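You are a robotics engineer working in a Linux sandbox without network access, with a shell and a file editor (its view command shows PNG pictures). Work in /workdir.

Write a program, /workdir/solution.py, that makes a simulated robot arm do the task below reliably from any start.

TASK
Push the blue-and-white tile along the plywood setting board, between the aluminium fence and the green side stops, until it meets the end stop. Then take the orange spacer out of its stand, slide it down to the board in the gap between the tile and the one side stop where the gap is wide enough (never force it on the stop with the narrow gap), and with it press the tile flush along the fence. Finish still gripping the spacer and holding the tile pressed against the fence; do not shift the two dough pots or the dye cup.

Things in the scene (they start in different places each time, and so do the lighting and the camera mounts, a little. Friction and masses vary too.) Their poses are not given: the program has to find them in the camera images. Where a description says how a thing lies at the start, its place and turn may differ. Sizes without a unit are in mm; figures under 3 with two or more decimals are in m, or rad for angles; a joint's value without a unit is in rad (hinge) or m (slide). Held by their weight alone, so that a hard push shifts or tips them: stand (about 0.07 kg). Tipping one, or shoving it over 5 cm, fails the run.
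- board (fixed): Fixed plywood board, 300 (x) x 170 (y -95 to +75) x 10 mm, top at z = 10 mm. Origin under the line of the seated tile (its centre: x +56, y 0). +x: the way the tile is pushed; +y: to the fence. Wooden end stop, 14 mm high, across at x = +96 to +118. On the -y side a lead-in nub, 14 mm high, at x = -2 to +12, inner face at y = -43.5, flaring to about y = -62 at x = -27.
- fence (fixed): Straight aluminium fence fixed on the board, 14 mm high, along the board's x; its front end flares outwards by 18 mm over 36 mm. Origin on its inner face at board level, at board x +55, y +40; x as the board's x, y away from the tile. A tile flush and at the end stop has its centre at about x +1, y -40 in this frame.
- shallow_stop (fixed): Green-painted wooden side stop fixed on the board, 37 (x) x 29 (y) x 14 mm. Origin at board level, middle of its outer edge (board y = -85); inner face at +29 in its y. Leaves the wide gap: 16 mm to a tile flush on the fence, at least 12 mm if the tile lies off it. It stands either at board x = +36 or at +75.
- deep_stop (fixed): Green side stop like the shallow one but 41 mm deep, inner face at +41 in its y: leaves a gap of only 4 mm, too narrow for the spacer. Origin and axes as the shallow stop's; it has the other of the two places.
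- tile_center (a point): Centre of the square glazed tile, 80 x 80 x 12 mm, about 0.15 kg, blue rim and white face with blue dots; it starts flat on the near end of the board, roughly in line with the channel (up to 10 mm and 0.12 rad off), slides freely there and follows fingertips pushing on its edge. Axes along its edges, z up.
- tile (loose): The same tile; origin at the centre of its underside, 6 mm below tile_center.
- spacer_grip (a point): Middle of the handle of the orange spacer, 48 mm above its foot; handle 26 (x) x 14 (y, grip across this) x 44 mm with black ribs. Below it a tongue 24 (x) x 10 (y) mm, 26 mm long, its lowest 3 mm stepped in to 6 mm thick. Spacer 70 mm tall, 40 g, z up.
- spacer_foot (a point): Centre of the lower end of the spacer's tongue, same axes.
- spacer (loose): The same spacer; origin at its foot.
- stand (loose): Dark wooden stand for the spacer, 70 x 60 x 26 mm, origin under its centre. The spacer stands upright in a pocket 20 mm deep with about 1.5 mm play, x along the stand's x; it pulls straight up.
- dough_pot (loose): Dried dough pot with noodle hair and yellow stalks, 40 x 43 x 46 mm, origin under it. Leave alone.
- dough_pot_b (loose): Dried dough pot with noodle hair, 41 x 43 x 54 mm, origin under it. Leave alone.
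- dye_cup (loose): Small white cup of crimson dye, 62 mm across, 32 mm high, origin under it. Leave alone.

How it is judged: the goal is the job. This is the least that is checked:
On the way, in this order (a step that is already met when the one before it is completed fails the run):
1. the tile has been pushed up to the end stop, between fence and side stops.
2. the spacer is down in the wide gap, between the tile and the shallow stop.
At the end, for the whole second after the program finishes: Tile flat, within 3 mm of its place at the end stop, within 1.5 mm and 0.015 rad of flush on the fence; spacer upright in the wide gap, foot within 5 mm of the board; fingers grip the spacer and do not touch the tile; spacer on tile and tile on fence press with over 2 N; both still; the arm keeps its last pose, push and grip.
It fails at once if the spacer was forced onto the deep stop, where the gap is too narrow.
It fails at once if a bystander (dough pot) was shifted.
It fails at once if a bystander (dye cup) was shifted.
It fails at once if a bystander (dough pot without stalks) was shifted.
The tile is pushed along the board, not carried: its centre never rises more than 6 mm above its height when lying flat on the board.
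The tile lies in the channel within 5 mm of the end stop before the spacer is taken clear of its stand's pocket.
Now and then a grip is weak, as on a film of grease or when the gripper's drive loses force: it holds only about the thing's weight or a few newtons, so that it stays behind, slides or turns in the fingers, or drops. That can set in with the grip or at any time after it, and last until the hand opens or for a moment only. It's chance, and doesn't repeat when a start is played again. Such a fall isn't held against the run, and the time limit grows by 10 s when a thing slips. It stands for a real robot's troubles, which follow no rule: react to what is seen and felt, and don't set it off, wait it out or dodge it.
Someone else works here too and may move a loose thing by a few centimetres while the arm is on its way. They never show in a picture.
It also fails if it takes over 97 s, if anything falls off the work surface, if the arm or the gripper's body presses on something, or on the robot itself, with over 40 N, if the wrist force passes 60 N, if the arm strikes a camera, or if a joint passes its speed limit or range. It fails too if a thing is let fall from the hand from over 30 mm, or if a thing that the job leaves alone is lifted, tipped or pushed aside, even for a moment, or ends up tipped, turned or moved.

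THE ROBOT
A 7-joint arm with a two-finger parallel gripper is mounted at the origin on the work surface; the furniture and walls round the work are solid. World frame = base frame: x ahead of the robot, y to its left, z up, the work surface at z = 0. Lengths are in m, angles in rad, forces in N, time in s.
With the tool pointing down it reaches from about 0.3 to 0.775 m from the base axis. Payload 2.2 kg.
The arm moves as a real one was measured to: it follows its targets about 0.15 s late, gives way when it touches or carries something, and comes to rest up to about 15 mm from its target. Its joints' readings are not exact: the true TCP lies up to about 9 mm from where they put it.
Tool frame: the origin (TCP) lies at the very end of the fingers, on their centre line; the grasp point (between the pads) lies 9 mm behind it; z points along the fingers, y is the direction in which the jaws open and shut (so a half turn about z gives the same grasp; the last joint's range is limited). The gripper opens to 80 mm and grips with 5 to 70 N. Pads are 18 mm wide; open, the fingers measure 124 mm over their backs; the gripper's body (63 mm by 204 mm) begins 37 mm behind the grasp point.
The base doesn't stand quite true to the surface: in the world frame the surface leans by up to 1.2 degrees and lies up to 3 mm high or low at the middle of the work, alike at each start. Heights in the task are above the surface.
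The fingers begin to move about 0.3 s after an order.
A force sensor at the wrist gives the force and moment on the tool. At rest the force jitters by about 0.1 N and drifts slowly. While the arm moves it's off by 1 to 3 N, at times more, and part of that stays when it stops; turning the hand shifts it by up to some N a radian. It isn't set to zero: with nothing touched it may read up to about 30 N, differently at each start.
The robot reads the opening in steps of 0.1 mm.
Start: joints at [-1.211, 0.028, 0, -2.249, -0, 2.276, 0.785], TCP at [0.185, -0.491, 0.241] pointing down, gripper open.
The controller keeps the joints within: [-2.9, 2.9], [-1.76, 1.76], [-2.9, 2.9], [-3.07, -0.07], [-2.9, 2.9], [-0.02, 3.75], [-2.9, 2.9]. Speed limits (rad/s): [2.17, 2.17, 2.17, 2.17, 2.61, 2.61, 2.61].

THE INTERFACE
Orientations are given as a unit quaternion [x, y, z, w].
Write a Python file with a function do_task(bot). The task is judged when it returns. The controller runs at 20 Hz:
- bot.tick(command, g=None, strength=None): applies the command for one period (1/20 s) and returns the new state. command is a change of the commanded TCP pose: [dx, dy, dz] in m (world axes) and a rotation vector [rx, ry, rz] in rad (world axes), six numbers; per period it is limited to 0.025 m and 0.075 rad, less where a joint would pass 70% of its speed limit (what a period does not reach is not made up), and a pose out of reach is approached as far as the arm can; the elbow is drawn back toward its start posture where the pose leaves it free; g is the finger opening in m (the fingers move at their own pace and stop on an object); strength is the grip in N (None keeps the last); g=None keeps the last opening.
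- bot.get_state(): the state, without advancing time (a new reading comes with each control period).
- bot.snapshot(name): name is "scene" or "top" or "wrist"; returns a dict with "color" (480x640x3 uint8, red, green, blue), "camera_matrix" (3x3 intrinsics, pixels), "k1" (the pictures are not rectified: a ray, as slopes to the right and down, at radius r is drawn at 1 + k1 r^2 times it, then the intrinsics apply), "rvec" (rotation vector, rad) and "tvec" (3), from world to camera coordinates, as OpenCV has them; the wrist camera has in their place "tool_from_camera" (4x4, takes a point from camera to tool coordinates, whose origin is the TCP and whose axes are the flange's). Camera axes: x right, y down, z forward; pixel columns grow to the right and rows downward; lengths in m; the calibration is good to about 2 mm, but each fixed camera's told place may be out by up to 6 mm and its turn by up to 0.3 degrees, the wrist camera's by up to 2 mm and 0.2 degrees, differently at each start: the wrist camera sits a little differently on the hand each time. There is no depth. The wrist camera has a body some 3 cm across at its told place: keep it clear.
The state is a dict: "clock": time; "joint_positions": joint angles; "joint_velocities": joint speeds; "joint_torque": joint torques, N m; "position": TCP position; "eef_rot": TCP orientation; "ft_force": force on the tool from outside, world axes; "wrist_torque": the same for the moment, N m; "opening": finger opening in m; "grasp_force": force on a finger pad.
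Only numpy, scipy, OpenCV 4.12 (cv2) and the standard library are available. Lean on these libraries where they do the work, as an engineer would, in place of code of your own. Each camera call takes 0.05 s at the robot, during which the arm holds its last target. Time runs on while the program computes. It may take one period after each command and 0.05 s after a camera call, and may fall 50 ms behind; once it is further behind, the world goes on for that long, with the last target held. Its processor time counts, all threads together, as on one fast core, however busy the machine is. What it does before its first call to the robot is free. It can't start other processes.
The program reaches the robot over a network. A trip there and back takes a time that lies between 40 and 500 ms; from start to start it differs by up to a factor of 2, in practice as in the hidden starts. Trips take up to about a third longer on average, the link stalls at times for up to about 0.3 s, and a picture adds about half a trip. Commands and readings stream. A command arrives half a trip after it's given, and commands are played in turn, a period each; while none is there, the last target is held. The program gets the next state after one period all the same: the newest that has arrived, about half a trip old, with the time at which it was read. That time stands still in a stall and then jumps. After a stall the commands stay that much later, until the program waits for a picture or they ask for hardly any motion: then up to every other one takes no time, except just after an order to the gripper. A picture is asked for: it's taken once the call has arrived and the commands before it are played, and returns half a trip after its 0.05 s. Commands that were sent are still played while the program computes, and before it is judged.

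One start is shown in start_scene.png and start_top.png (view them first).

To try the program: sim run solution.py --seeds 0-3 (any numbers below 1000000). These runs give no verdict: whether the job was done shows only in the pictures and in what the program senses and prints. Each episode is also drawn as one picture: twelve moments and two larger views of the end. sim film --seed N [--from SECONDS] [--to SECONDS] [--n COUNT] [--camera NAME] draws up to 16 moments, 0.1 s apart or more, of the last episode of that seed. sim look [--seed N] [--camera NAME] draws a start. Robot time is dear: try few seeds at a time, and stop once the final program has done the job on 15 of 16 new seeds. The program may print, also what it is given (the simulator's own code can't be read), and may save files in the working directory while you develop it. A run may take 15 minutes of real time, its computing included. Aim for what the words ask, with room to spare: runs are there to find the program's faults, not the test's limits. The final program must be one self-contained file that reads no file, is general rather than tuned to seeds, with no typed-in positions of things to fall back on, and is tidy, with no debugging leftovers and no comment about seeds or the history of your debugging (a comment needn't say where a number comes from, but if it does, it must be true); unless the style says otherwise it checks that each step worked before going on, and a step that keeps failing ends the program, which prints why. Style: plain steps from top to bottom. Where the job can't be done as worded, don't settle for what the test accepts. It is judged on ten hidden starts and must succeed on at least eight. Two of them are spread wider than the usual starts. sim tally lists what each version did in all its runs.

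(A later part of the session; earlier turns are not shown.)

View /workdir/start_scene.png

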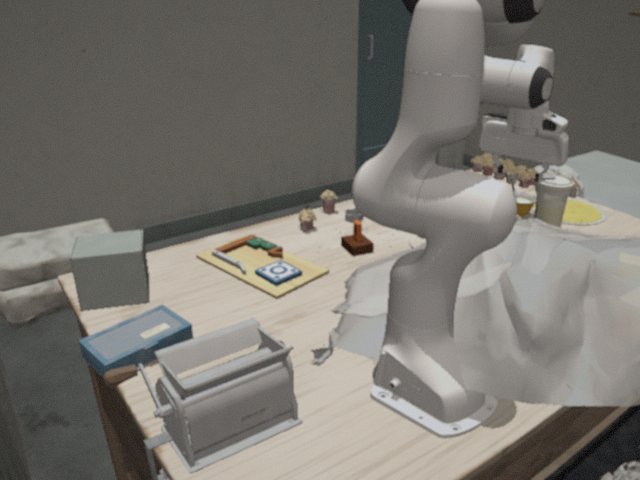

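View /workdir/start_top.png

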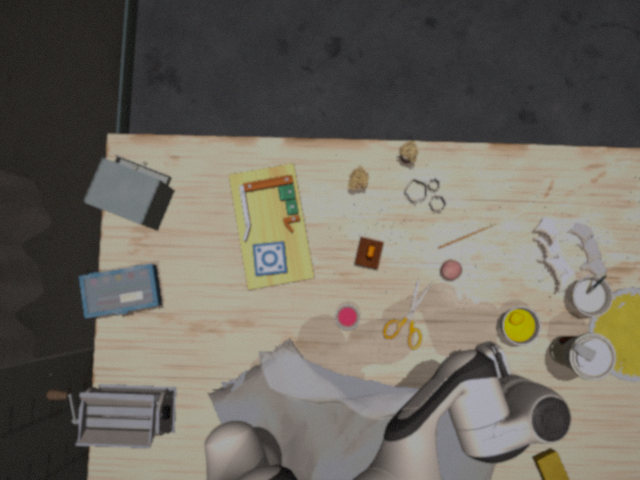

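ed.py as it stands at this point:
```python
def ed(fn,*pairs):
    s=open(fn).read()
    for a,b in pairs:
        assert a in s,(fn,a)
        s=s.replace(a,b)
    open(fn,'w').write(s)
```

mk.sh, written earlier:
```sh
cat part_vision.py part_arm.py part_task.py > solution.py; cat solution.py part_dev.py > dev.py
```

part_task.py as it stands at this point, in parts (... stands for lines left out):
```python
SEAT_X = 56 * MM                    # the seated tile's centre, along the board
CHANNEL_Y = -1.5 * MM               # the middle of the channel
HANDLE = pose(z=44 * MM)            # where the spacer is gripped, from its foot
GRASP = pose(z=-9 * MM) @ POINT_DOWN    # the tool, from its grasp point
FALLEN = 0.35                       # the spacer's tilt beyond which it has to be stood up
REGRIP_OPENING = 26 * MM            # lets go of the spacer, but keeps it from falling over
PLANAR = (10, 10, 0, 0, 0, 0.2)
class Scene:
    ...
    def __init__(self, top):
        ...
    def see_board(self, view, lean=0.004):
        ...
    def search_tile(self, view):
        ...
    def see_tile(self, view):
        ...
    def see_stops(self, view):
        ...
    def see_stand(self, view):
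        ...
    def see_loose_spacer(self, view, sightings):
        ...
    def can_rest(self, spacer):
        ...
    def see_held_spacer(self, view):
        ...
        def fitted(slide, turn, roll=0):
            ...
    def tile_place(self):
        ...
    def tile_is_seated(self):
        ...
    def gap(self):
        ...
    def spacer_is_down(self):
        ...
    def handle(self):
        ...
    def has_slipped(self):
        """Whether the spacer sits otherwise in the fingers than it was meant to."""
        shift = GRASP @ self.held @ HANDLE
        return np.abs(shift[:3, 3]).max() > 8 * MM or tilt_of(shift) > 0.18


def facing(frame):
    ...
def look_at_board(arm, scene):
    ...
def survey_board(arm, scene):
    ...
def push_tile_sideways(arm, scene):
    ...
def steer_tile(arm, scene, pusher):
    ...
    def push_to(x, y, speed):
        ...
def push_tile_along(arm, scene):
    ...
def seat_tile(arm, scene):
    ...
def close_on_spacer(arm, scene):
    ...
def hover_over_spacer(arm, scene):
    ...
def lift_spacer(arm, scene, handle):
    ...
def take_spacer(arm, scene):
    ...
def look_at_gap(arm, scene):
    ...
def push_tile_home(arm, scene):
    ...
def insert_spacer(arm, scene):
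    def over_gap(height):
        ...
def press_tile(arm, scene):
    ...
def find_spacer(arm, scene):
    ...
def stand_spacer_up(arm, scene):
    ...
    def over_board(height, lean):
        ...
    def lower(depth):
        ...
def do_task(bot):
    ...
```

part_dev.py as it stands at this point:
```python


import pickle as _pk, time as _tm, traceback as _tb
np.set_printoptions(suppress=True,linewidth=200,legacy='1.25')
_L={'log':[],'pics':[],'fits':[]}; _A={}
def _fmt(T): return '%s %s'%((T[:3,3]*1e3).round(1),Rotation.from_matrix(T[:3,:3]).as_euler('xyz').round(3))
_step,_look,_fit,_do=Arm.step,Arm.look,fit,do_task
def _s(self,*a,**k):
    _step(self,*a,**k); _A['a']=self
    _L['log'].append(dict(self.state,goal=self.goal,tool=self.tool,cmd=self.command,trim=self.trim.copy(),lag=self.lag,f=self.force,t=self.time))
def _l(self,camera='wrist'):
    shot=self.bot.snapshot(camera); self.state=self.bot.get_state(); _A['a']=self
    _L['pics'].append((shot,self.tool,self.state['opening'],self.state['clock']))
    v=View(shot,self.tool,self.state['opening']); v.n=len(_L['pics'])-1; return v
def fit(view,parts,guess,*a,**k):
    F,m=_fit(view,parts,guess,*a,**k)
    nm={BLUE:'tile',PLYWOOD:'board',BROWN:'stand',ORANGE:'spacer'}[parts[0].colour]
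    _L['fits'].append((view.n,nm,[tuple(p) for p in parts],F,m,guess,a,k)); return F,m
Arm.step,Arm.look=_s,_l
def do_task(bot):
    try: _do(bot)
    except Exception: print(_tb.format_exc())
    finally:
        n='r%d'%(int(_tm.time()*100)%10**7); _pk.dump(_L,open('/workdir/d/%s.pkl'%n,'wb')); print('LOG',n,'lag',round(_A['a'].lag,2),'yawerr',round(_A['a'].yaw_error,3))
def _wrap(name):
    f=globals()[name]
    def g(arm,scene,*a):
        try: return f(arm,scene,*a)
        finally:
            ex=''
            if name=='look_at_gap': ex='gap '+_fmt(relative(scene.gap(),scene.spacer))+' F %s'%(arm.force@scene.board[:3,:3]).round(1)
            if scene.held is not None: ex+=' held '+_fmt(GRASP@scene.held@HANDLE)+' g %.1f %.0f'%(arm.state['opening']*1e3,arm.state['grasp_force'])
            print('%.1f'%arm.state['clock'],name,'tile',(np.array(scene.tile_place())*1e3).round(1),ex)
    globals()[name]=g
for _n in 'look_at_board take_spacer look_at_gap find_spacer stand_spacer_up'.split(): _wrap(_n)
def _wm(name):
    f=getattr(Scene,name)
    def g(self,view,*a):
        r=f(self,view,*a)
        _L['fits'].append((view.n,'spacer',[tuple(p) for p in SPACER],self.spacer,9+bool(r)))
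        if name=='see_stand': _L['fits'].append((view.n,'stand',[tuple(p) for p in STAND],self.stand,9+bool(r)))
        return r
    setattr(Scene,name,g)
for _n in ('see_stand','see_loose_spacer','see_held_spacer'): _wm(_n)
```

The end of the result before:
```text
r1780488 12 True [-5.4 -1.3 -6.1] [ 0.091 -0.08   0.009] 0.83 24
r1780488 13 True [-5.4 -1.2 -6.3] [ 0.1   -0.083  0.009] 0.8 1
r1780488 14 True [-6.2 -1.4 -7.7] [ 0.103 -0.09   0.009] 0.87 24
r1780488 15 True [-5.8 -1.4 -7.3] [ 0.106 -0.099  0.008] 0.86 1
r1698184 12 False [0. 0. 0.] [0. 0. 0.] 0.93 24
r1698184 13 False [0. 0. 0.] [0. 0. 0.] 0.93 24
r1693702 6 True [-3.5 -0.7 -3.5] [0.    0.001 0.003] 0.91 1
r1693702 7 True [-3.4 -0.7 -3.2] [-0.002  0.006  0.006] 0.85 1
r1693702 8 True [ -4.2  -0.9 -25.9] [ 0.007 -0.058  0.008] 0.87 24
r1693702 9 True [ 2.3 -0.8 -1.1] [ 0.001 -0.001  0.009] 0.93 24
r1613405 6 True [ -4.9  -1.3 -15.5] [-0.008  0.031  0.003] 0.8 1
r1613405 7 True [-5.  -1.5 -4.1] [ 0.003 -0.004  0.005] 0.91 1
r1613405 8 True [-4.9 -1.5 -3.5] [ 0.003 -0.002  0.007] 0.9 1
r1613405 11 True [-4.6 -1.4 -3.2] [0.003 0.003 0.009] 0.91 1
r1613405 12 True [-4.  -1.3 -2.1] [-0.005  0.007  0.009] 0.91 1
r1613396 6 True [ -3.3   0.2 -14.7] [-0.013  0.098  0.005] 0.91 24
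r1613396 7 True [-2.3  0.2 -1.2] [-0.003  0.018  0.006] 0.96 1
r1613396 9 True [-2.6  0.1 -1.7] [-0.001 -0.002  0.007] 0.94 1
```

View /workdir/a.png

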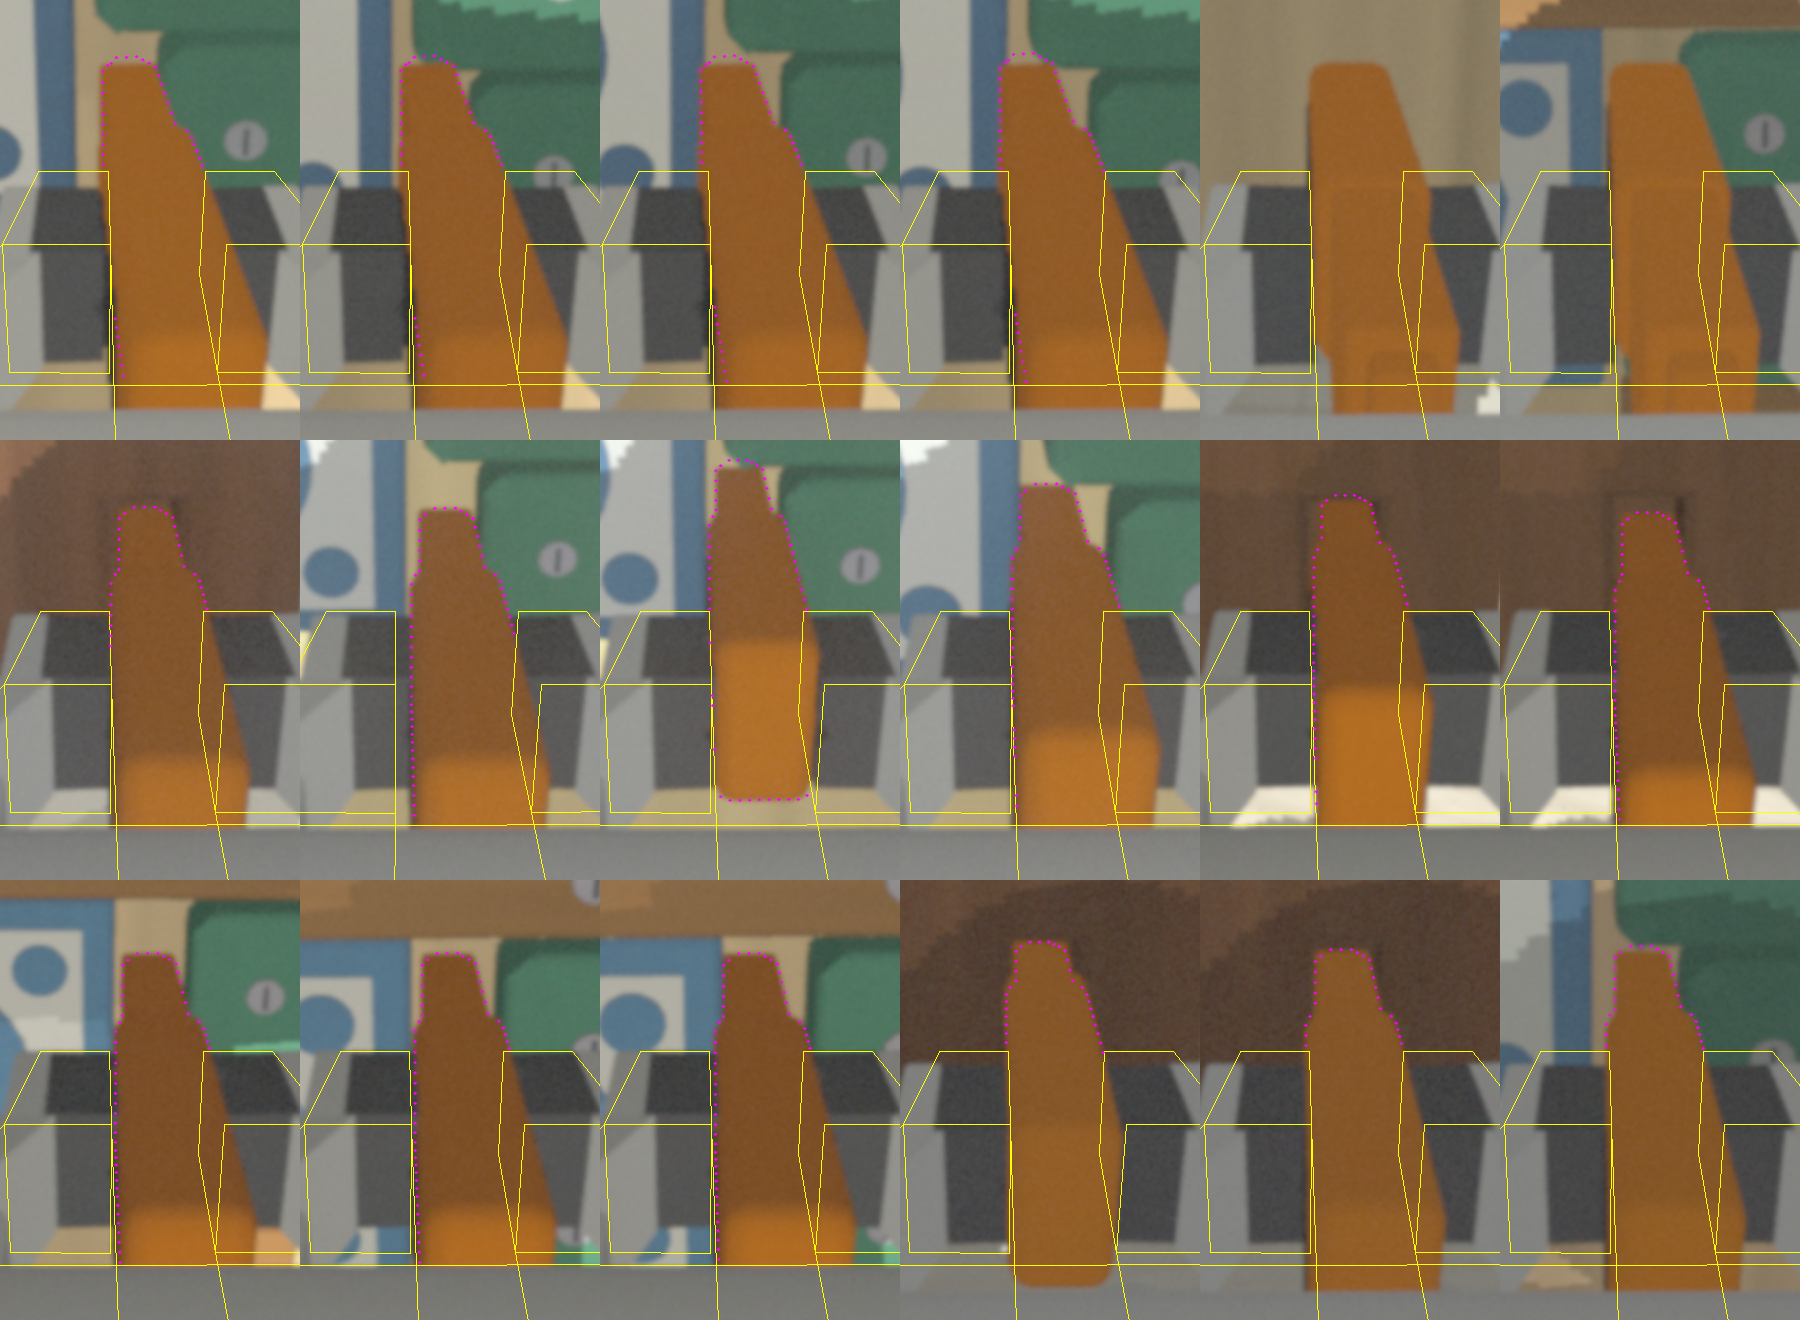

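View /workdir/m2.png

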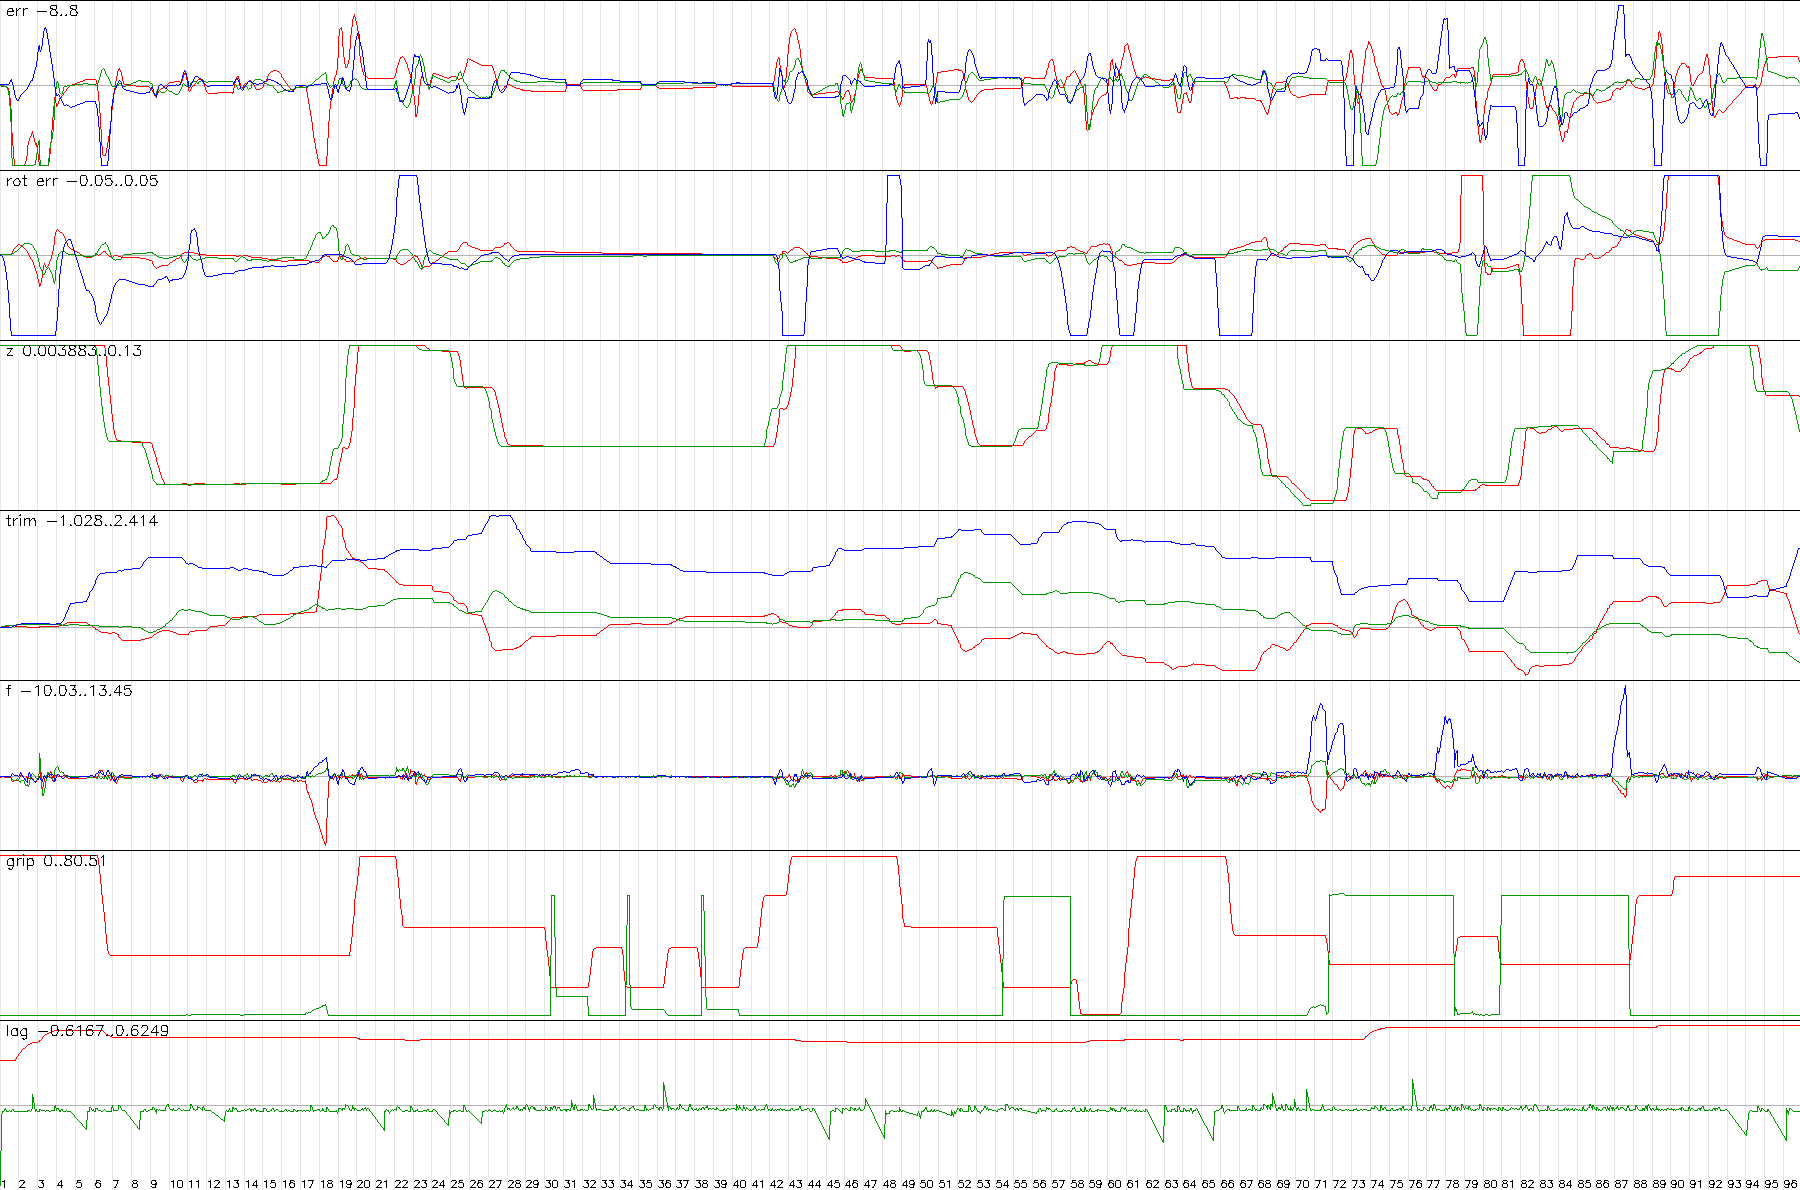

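```bash
cd /workdir; python3 - <<'E'
from ed import ed
ed('part_task.py',("        return np.abs(shift[:3, 3]).max() > 8 * MM or tilt_of(shift) > 0.18","        slid, turned, rolled = np.abs(shift[:3, 3]).max(), abs(shift[0, 2]), abs(shift[1, 2])\n        return slid > 8 * MM or turned > 0.18 or rolled > 0.06"))
ed('part_dev.py',("        r=f(self,view,*a)\n","        s0=self.stand;r=f(self,view,*a)\n        if np.linalg.norm(difference(self.stand,s0)[:2])>.004: print('  stand shift',(difference(self.stand,s0)*1e3).round(0),r)\n"))
E
sh mk.sh; time sim run dev.py --seeds 20-27 | cut -c1-190 | grep -v -e drawn -e printed:
```

```text
seed 20: ran (47.18 s, 1.68 s of it while the program computed)
  peaks (forces smoothed over 0.04 s; joint_speed as a share of its limit): {'wrist_N': 10.44, 'joint_speed': 0.31}
    5.4 look_at_board tile [-91.3  -3.4  -8.2] 
    22.0 look_at_board tile [55.8  0.1  0.9] 
      stand shift [ 5.  1.  8. -5.  2. 13.] True
    33.0 take_spacer tile [55.8  0.1  0.9]  held [-3.  -0.8 -3.9] [0.005 0.004 0.004] g 13.7 60
    37.4 look_at_gap tile [55.6 -0.  -1.1] gap [ 2.8 -0.4 20.2] [0.007 0.012 0.005] F [-0.2 -1.3 -0.1] held [-3.  -0.9 -3.6] [0.002 0.01  0.006] g 13.7 60
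    40.8 look_at_gap tile [55.9 -0.4 -3.1] gap [ 2.8 -0.5 -2.3] [ 0.011  0.017 -0.002] F [-0.6  0.2  3.3] held [-2.9 -0.9 -3.6] [0.004 0.011 0.009] g 13.7 60
    45.1 look_at_gap tile [55.8 -0.4 -2. ] gap [ 3.3  1.9 -1.1] [-0.008  0.024  0.009] F [ 0.1 -8.   2.2] held [-2.3 -0.8 -2.7] [-0.004  0.017  0.01 ] g 13.7 60
    Done: the spacer holds the tile against the fence.
    LOG r1841381 lag 0.64 yawerr 0.019
seed 21: ran (41.4 s, 1.63 s of it while the program computed)
  peaks (forces smoothed over 0.04 s; joint_speed as a share of its limit): {'wrist_N': 8.97, 'joint_speed': 0.3}
    4.8 look_at_board tile [-87.8   9.1 -15.3] 
    19.7 look_at_board tile [56.1 -0.1 -0.9] 
      stand shift [  2. -13.   6.  -8.   5. -10.] True
    29.0 take_spacer tile [56.1 -0.1 -0.9]  held [-2.2 -0.5 -3.3] [-0.002 -0.006  0.003] g 13.7 60
    32.4 look_at_gap tile [55.6 -0.2 -1.1] gap [ 1.9  0.8 21.6] [0.01  0.017 0.006] F [ 0.2 -0.5  0.3] held [-2.  -0.5 -2.7] [-0.006  0.008  0.006] g 13.7 60
    35.5 look_at_gap tile [55.7 -0.4 -1.8] gap [ 2.6 -0.5 -1.6] [0.006 0.016 0.006] F [-0.9 -0.1  3. ] held [-1.9 -0.5 -2.6] [-0.006  0.009  0.007] g 13.7 60
    39.5 look_at_gap tile [55.6 -0.4 -0.5] gap [ 2.1  2.1 -1.1] [-0.006  0.02   0.011] F [-2.4 -7.6  1.7] held [-1.4 -0.5 -1.8] [-0.013  0.015  0.008] g 13.7 60
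    Done: the spacer holds the tile against the fence.
    LOG r1840978 lag 0.36 yawerr 0.024
seed 22: ran (43.72 s, 1.66 s of it while the program computed)
  peaks (forces smoothed over 0.04 s; joint_speed as a share of its limit): {'wrist_N': 9.71, 'joint_speed': 0.33}
    4.7 look_at_board tile [-89.3  -2.6 -26.7] 
    20.7 look_at_board tile [56.1  0.1 -0.7] 
      stand shift [ 7. -5.  7. -6.  1.  5.] True
    30.4 take_spacer tile [56.1  0.1 -0.7]  held [-2.8 -0.8 -3.4] [-0.     0.007  0.004] g 13.7 60
    34.2 look_at_gap tile [55.3  0.1 -0.8] gap [ 2.5 -1.1 21.1] [0.006 0.008 0.004] F [-0.7 -0.6  0.3] held [-2.6 -0.8 -3. ] [-0.003  0.014  0.007] g 13.7 60
    37.6 look_at_gap tile [55.4 -0.2  0.4] gap [ 2.1 -2.  -2.3] [0.009 0.008 0.005] F [-1.   0.   3.7] held [-2.6 -0.8 -3. ] [-0.002  0.012  0.009] g 13.7 60
    41.8 look_at_gap tile [55.3 -0.2 -0.5] gap [ 2.8  1.8 -1.3] [-0.009  0.017  0.015] F [-1.2 -7.6  1.7] held [-2.2 -0.8 -2.2] [-0.009  0.021  0.01 ] g 13.7 60
    Done: the spacer holds the tile against the fence.
    LOG r1841338 lag 0.43 yawerr 0.023
seed 23: ran (47.13 s, 1.82 s of it while the program computed)
  peaks (forces smoothed over 0.04 s; joint_speed as a share of its limit): {'wrist_N': 10.79, 'joint_speed': 0.46}
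    4.8 look_at_board tile [ -78.6    2.4 -116.4] 
    21.1 look_at_board tile [56.2 -0.5 -0.5] 
      stand shift [ 6. -4.  9. -7.  1.  0.] True
    31.6 take_spacer tile [56.2 -0.5 -0.5]  held [-3.6 -0.8 -4. ] [0.007 0.01  0.003] g 13.7 60
    35.3 look_at_gap tile [55.4 -0.7  1.2] gap [ 1.9 -1.4 20.5] [0.005 0.003 0.003] F [0.1 0.1 0.3] held [-3.4 -0.9 -3.4] [0.002 0.016 0.006] g 13.7 60
    36.9 look_at_gap tile [55.5 -0.8  1.2] gap [ 0.6  0.1 19.1] [0.002 0.003 0.002] F [ 0.2 -0.   0.1] held [-3.2 -0.9 -3.2] [0.001 0.019 0.008] g 13.7 60
    40.8 look_at_gap tile [55.5 -0.8  0.7] gap [ 0.3 -1.1 -2.8] [-0.     0.001  0.003] F [-0.1  0.1  0.4] held [-3.1 -0.9 -3.1] [0.002 0.018 0.01 ] g 13.7 60
    45.1 look_at_gap tile [55.4 -0.4  0.5] gap [ 1.   1.8 -1.9] [-0.01   0.005  0.008] F [-0.6 -8.1  1.3] held [-2.6 -0.8 -2.4] [-0.005  0.023  0.011] g 13.7 60
    Done: the spacer holds the tile against the fence.
    LOG r1841522 lag 0.54 yawerr 0.027
seed 24: ran (44.48 s, 1.69 s of it while the program computed)
  peaks (forces smoothed over 0.04 s; joint_speed as a share of its limit): {'wrist_N': 9.73, 'joint_speed': 0.34}
    5.0 look_at_board tile [-84.9  -2.6  34.2] 
    20.4 look_at_board tile [56.1 -1.6  1.8] 
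      stand shift [ 14. -15.   8.  -3.  -3.  -6.] True
    30.8 take_spacer tile [56.1 -1.6  1.8]  held [-1.8  1.2 -1.4] [-0.014  0.002 -0.001] g 13.7 60
    35.0 look_at_gap tile [55.6 -1.5 -0.3] gap [ 2.6  0.2 20.5] [ 0.006  0.006 -0.001] F [ 0.1 -1.1  0.1] held [-1.8  1.2 -1.9] [-0.013  0.008 -0.002] g 13.7 60
    38.4 look_at_gap tile [55.6 -1.7 -1. ] gap [ 2.5  0.2 -1. ] [ 0.01  -0.001 -0.006] F [-1.1  0.1  4.5] held [-1.8  1.2 -1.8] [-0.012 -0.001 -0.002] g 13.7 60
    42.5 look_at_gap tile [55.3 -0.4  4.8] gap [ 2.6  2.5 -0.8] [-0.003 -0.002 -0.005] F [-2.3 -7.9  3.1] held [-1.9  1.2 -1.7] [-0.017  0.    -0.003] g 13.7 60
    Done: the spacer holds the tile against the fence.
    LOG r1844806 lag 0.45 yawerr 0.024
seed 25: ran (44.27 s, 1.68 s of it while the program computed)
  peaks (forces smoothed over 0.04 s; joint_speed as a share of its limit): {'wrist_N': 10.29, 'joint_speed': 0.39}
    4.5 look_at_board tile [-76.8  -4.3 -31.9] 
    20.4 look_at_board tile [56.   0.2 -1.6] 
      stand shift [ 8. -2.  8. -5.  2.  3.] True
    30.4 take_spacer tile [56.   0.2 -1.6]  held [-3.1  0.8 -2.6] [-0.016  0.003 -0.   ] g 13.7 60
    34.3 look_at_gap tile [55.5  0.2 -0.7] gap [ 2.9  0.1 20.9] [0.019 0.009 0.   ] F [-0.6 -0.1 -0. ] held [-2.9  0.8 -2.4] [-0.015  0.011 -0.001] g 13.7 60
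    38.0 look_at_gap tile [55.5 -0.1 -0.9] gap [ 1.9 -1.1 -1.8] [0.013 0.016 0.   ] F [-0.9  0.2  4. ] held [-3.1  0.8 -2.5] [-0.017  0.012 -0.001] g 13.7 60
    42.3 look_at_gap tile [55.6 -0.2 -0.3] gap [ 3.4  2.2 -1.8] [-0.001  0.004  0.01 ] F [-1.2 -7.7  1.2] held [-3.   0.7 -2.6] [-0.02   0.002 -0.001] g 13.7 60
    Done: the spacer holds the tile against the fence.
    LOG r1845132 lag 0.5 yawerr 0.021
seed 26: ran (47.38 s, 1.74 s of it while the program computed)
  peaks (forces smoothed over 0.04 s; joint_speed as a share of its limit): {'wrist_N': 9.92, 'joint_speed': 0.4}
    5.2 look_at_board tile [-75.8  -3.3 -63.2] 
    20.9 look_at_board tile [56.  -0.1 -0.1] 
      stand shift [  9. -11.   7.  -6.   1.  -4.] True
    The grip on the spacer is weak or has slipped: gripping again.
    33.7 take_spacer tile [56.  -0.1 -0.1]  held [-1.5 -0.3 -3. ] [0.001 0.014 0.003] g 13.7 60
    37.9 look_at_gap tile [55.4 -0.1 -0.3] gap [ 1.7 -0.7 20.8] [0.008 0.009 0.003] F [-0.5 -0.5  0.1] held [-1.5 -0.3 -2.8] [-0.001  0.021  0.005] g 13.7 60
    41.2 look_at_gap tile [55.5 -0.4 -0.3] gap [ 1.5 -1.8 -2. ] [0.008 0.012 0.006] F [-0.8 -0.1  3. ] held [-1.4 -0.3 -2.8] [0.001 0.022 0.006] g 13.7 60
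    45.4 look_at_gap tile [55.4 -0.1 -0. ] gap [ 1.9  1.9 -1.2] [-0.007  0.017  0.015] F [-0.9 -7.7  2.3] held [-1.  -0.3 -2.2] [-0.007  0.027  0.007] g 13.7 60
    Done: the spacer holds the tile against the fence.
    LOG r1845373 lag 0.48 yawerr 0.024
seed 27: ran (42.88 s, 1.74 s of it while the program computed)
  peaks (forces smoothed over 0.04 s; joint_speed as a share of its limit): {'wrist_N': 9.98, 'joint_speed': 0.39}
    4.5 look_at_board tile [-86.    5.7  35.2] 
    20.3 look_at_board tile [56.1 -0.1 -0.7] 
      stand shift [ 3. -6.  5. -6.  1.  2.] True
    29.7 take_spacer tile [56.1 -0.1 -0.7]  held [-3.8 -2.  -4.7] [ 0.009 -0.004  0.004] g 13.7 60
    32.9 look_at_gap tile [55.3  0.1 -0.6] gap [ 2.2 -0.  21.6] [0.002 0.003 0.008] F [ 0.2 -1.1 -0.4] held [-3.6 -2.1 -4.2] [ 0.007 -0.001  0.007] g 13.7 60
    36.6 look_at_gap tile [55.3 -0.2  0.1] gap [ 2.4 -1.  -3.5] [0.006 0.011 0.01 ] F [-0.4  0.3  2.9] held [-3.5 -2.  -4. ] [0.007 0.005 0.01 ] g 13.7 60
    40.9 look_at_gap tile [55.2 -0.2 -0.5] gap [ 2.6  1.7 -2.6] [-0.005  0.021  0.007] F [-0.6 -8.4  2.2] held [-3.  -2.  -3.2] [-0.002  0.015  0.013] g 13.7 60
    Done: the spacer holds the tile against the fence.
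    LOG r1845062 lag 0.42 yawerr 0.019
8 run

real	1m47.628s
user	0m0.026s
sys	0m0.014s
```

```bash
cd /workdir; cat > part_move.py <<'E'
_seat=seat_tile;_ss=Scene.see_stand;_M={'n':0}
def seat_tile(arm,scene):
    global CHANNEL_Y
    sg=1 if scene.tile_place()[1]>0 else -1;_M['sg']=sg
    arm.step(g=.03);CHANNEL_Y=-sg*.028;push_tile_sideways(arm,scene);CHANNEL_Y=-.0015
    arm.step(g=.08);look_at_board(arm,scene)
    mv,cr,ts=arm.move,arm.creep,scene.tile_is_seated
    def move(g,*a):
        r=relative(scene.board,g)
        if r[2,3]<.008 and r[0,3]>-.02: r[0,3]=-.02;g=scene.board@r
        return mv(g,*a)
    arm.move=move;arm.creep=lambda*a:0;scene.tile_is_seated=lambda:scene.tile_place()[0]>.02
    _seat(arm,scene);arm.move,arm.creep,scene.tile_is_seated=mv,cr,ts
    scene.stand=scene.stand@pose(.03*sg,.035,0,.35);scene.spacer=raised(scene.stand,.006)
def _ss2(self,view):
    r=_ss(self,view);_M['n']+=1
    if _M['n']==1: self.stand=self.stand@pose(.035*_M['sg'],-.025,0,-.2);self.spacer=raised(self.stand,.006)
    return r
Scene.see_stand=_ss2
E
cat dev.py part_move.py > devmove.py; sim run devmove.py --seeds 26-27 | cut -c1-190 | grep -v -e printed:; python3 -c "
import cv2,glob,numpy as np
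I=[cv2.imread(sorted(glob.glob(f'pics/film_*_{s}.png'))[0])[675:] for s in range(20,28)]
cv2.imwrite('a.png',cv2.resize(np.vstack([np.hstack(I[i:i+2]) for i in range(0,8,2)]),None,fx=.8,fy=.8))"
```

View /workdir/a.png

```text
seed 26: ran (75.02 s, 2.19 s of it while the program computed)
  peaks (forces smoothed over 0.04 s; joint_speed as a share of its limit): {'wrist_N': 8.67, 'joint_speed': 0.48}
    5.2 look_at_board tile [-75.8  -3.3 -62.9] 
    16.0 look_at_board tile [-74.8  26.5 -74.1] 
    26.7 look_at_board tile [-75.8  -2.  -82.3] 
    40.4 look_at_board tile [27.6  0.1 -0.3] 
      stand shift [  52.  -31.    8.   -6.    4. -352.] True
      stand shift [ 21.  38.   0.  -4.   1. 200.] True
    53.1 take_spacer tile [27.6  0.1 -0.3]  held [-1.9 -0.  -2.2] [-0.011  0.02   0.001] g 13.7 60
    57.2 look_at_gap tile [26.8  0.1  0. ] gap [ 1.6  0.  20.6] [0.014 0.011 0.003] F [-0.4 -0.5  0.4] held [-1.9 -0.1 -2.1] [-0.011  0.028  0.003] g 13.7 60
    65.4 look_at_gap tile [55.8 -0.2 -1.3] gap [ 0.3 -0.6 19.7] [-0.006 -0.005 -0.004] F [-0.1  0.1 -0.3] held [-1.9 -0.1 -1.9] [-0.014  0.027  0.003] g 13.7 60
    68.8 look_at_gap tile [55.6 -0.3 -0.1] gap [ 0.3 -1.2 -1.1] [-0.003  0.001 -0.001] F [-0.5  0.   3.8] held [-2.  -0.1 -2.2] [-0.012  0.029  0.003] g 13.7 60
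    73.0 look_at_gap tile [55.5 -0.1 -0.8] gap [ 0.8  2.2 -0.3] [-0.008  0.003  0.002] F [ 0.1 -8.6  1.4] held [-1.6 -0.1 -1.6] [-0.019  0.032  0.002] g 13.7 60
    Done: the spacer holds the tile against the fence.
    LOG r1859107 lag 0.5 yawerr 0.023
seed 27: ran (82.84 s, 3.12 s of it while the program computed)
  peaks (forces smoothed over 0.04 s; joint_speed as a share of its limit): {'wrist_N': 8.04, 'joint_speed': 0.48}
    4.5 look_at_board tile [-86.1   5.6  35.7] 
    16.2 look_at_board tile [-86.5 -31.3  26.1] 
    27.4 look_at_board tile [-86.8  -4.9  26.8] 
    42.2 look_at_board tile [28.3 -0.2 -0.5] 
      stand shift [ -15.  -48.    5.   -4.    1. -347.] True
    46.8 take_spacer tile [28.3 -0.2 -0.5] 
    The spacer is not in the fingers: looking for it.
    53.5 find_spacer tile [28.3 -0.2 -0.5] 
    62.2 take_spacer tile [28.3 -0.2 -0.5]  held [-1.7 -2.1 -2.1] [ 0.011 -0.009  0.004] g 13.7 60
    65.5 look_at_gap tile [27.4 -0.1  0.7] gap [ 2.6 -1.  20.4] [ 0.008 -0.011  0.004] F [-0.3 -0.3  0.1] held [-1.9 -2.3 -2.7] [ 0.014 -0.025  0.006] g 13.7 60
    73.4 look_at_gap tile [55.3 -0.3  0.1] gap [ 0.2 -0.6 19.6] [-0.004 -0.003  0.001] F [ 0.2 -0.2  0.1] held [-1.7 -2.2 -2.5] [ 0.015 -0.023  0.009] g 13.7 60
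    76.8 look_at_gap tile [55.3 -0.4  0.2] gap [ 0.6 -0.2 -4.4] [-0.003  0.005  0.006] F [-0.2  0.2  1.2] held [-1.7 -2.2 -2.4] [ 0.015 -0.019  0.012] g 13.7 60
    80.9 look_at_gap tile [55.2 -0.2 -0.4] gap [ 0.5  1.5 -2.3] [-0.018  0.033  0.011] F [ 0.1 -7.9  0.6] held [-0.7 -2.  -0.4] [0.    0.009 0.015] g 13.7 60
    Done: the spacer holds the tile against the fence.
    LOG r1859656 lag 0.42 yawerr 0.019
seed 26 drawn, picture: /workdir/pics/film_28_26.png
seed 27 drawn, picture: /workdir/pics/film_28_27.png
2 run
```

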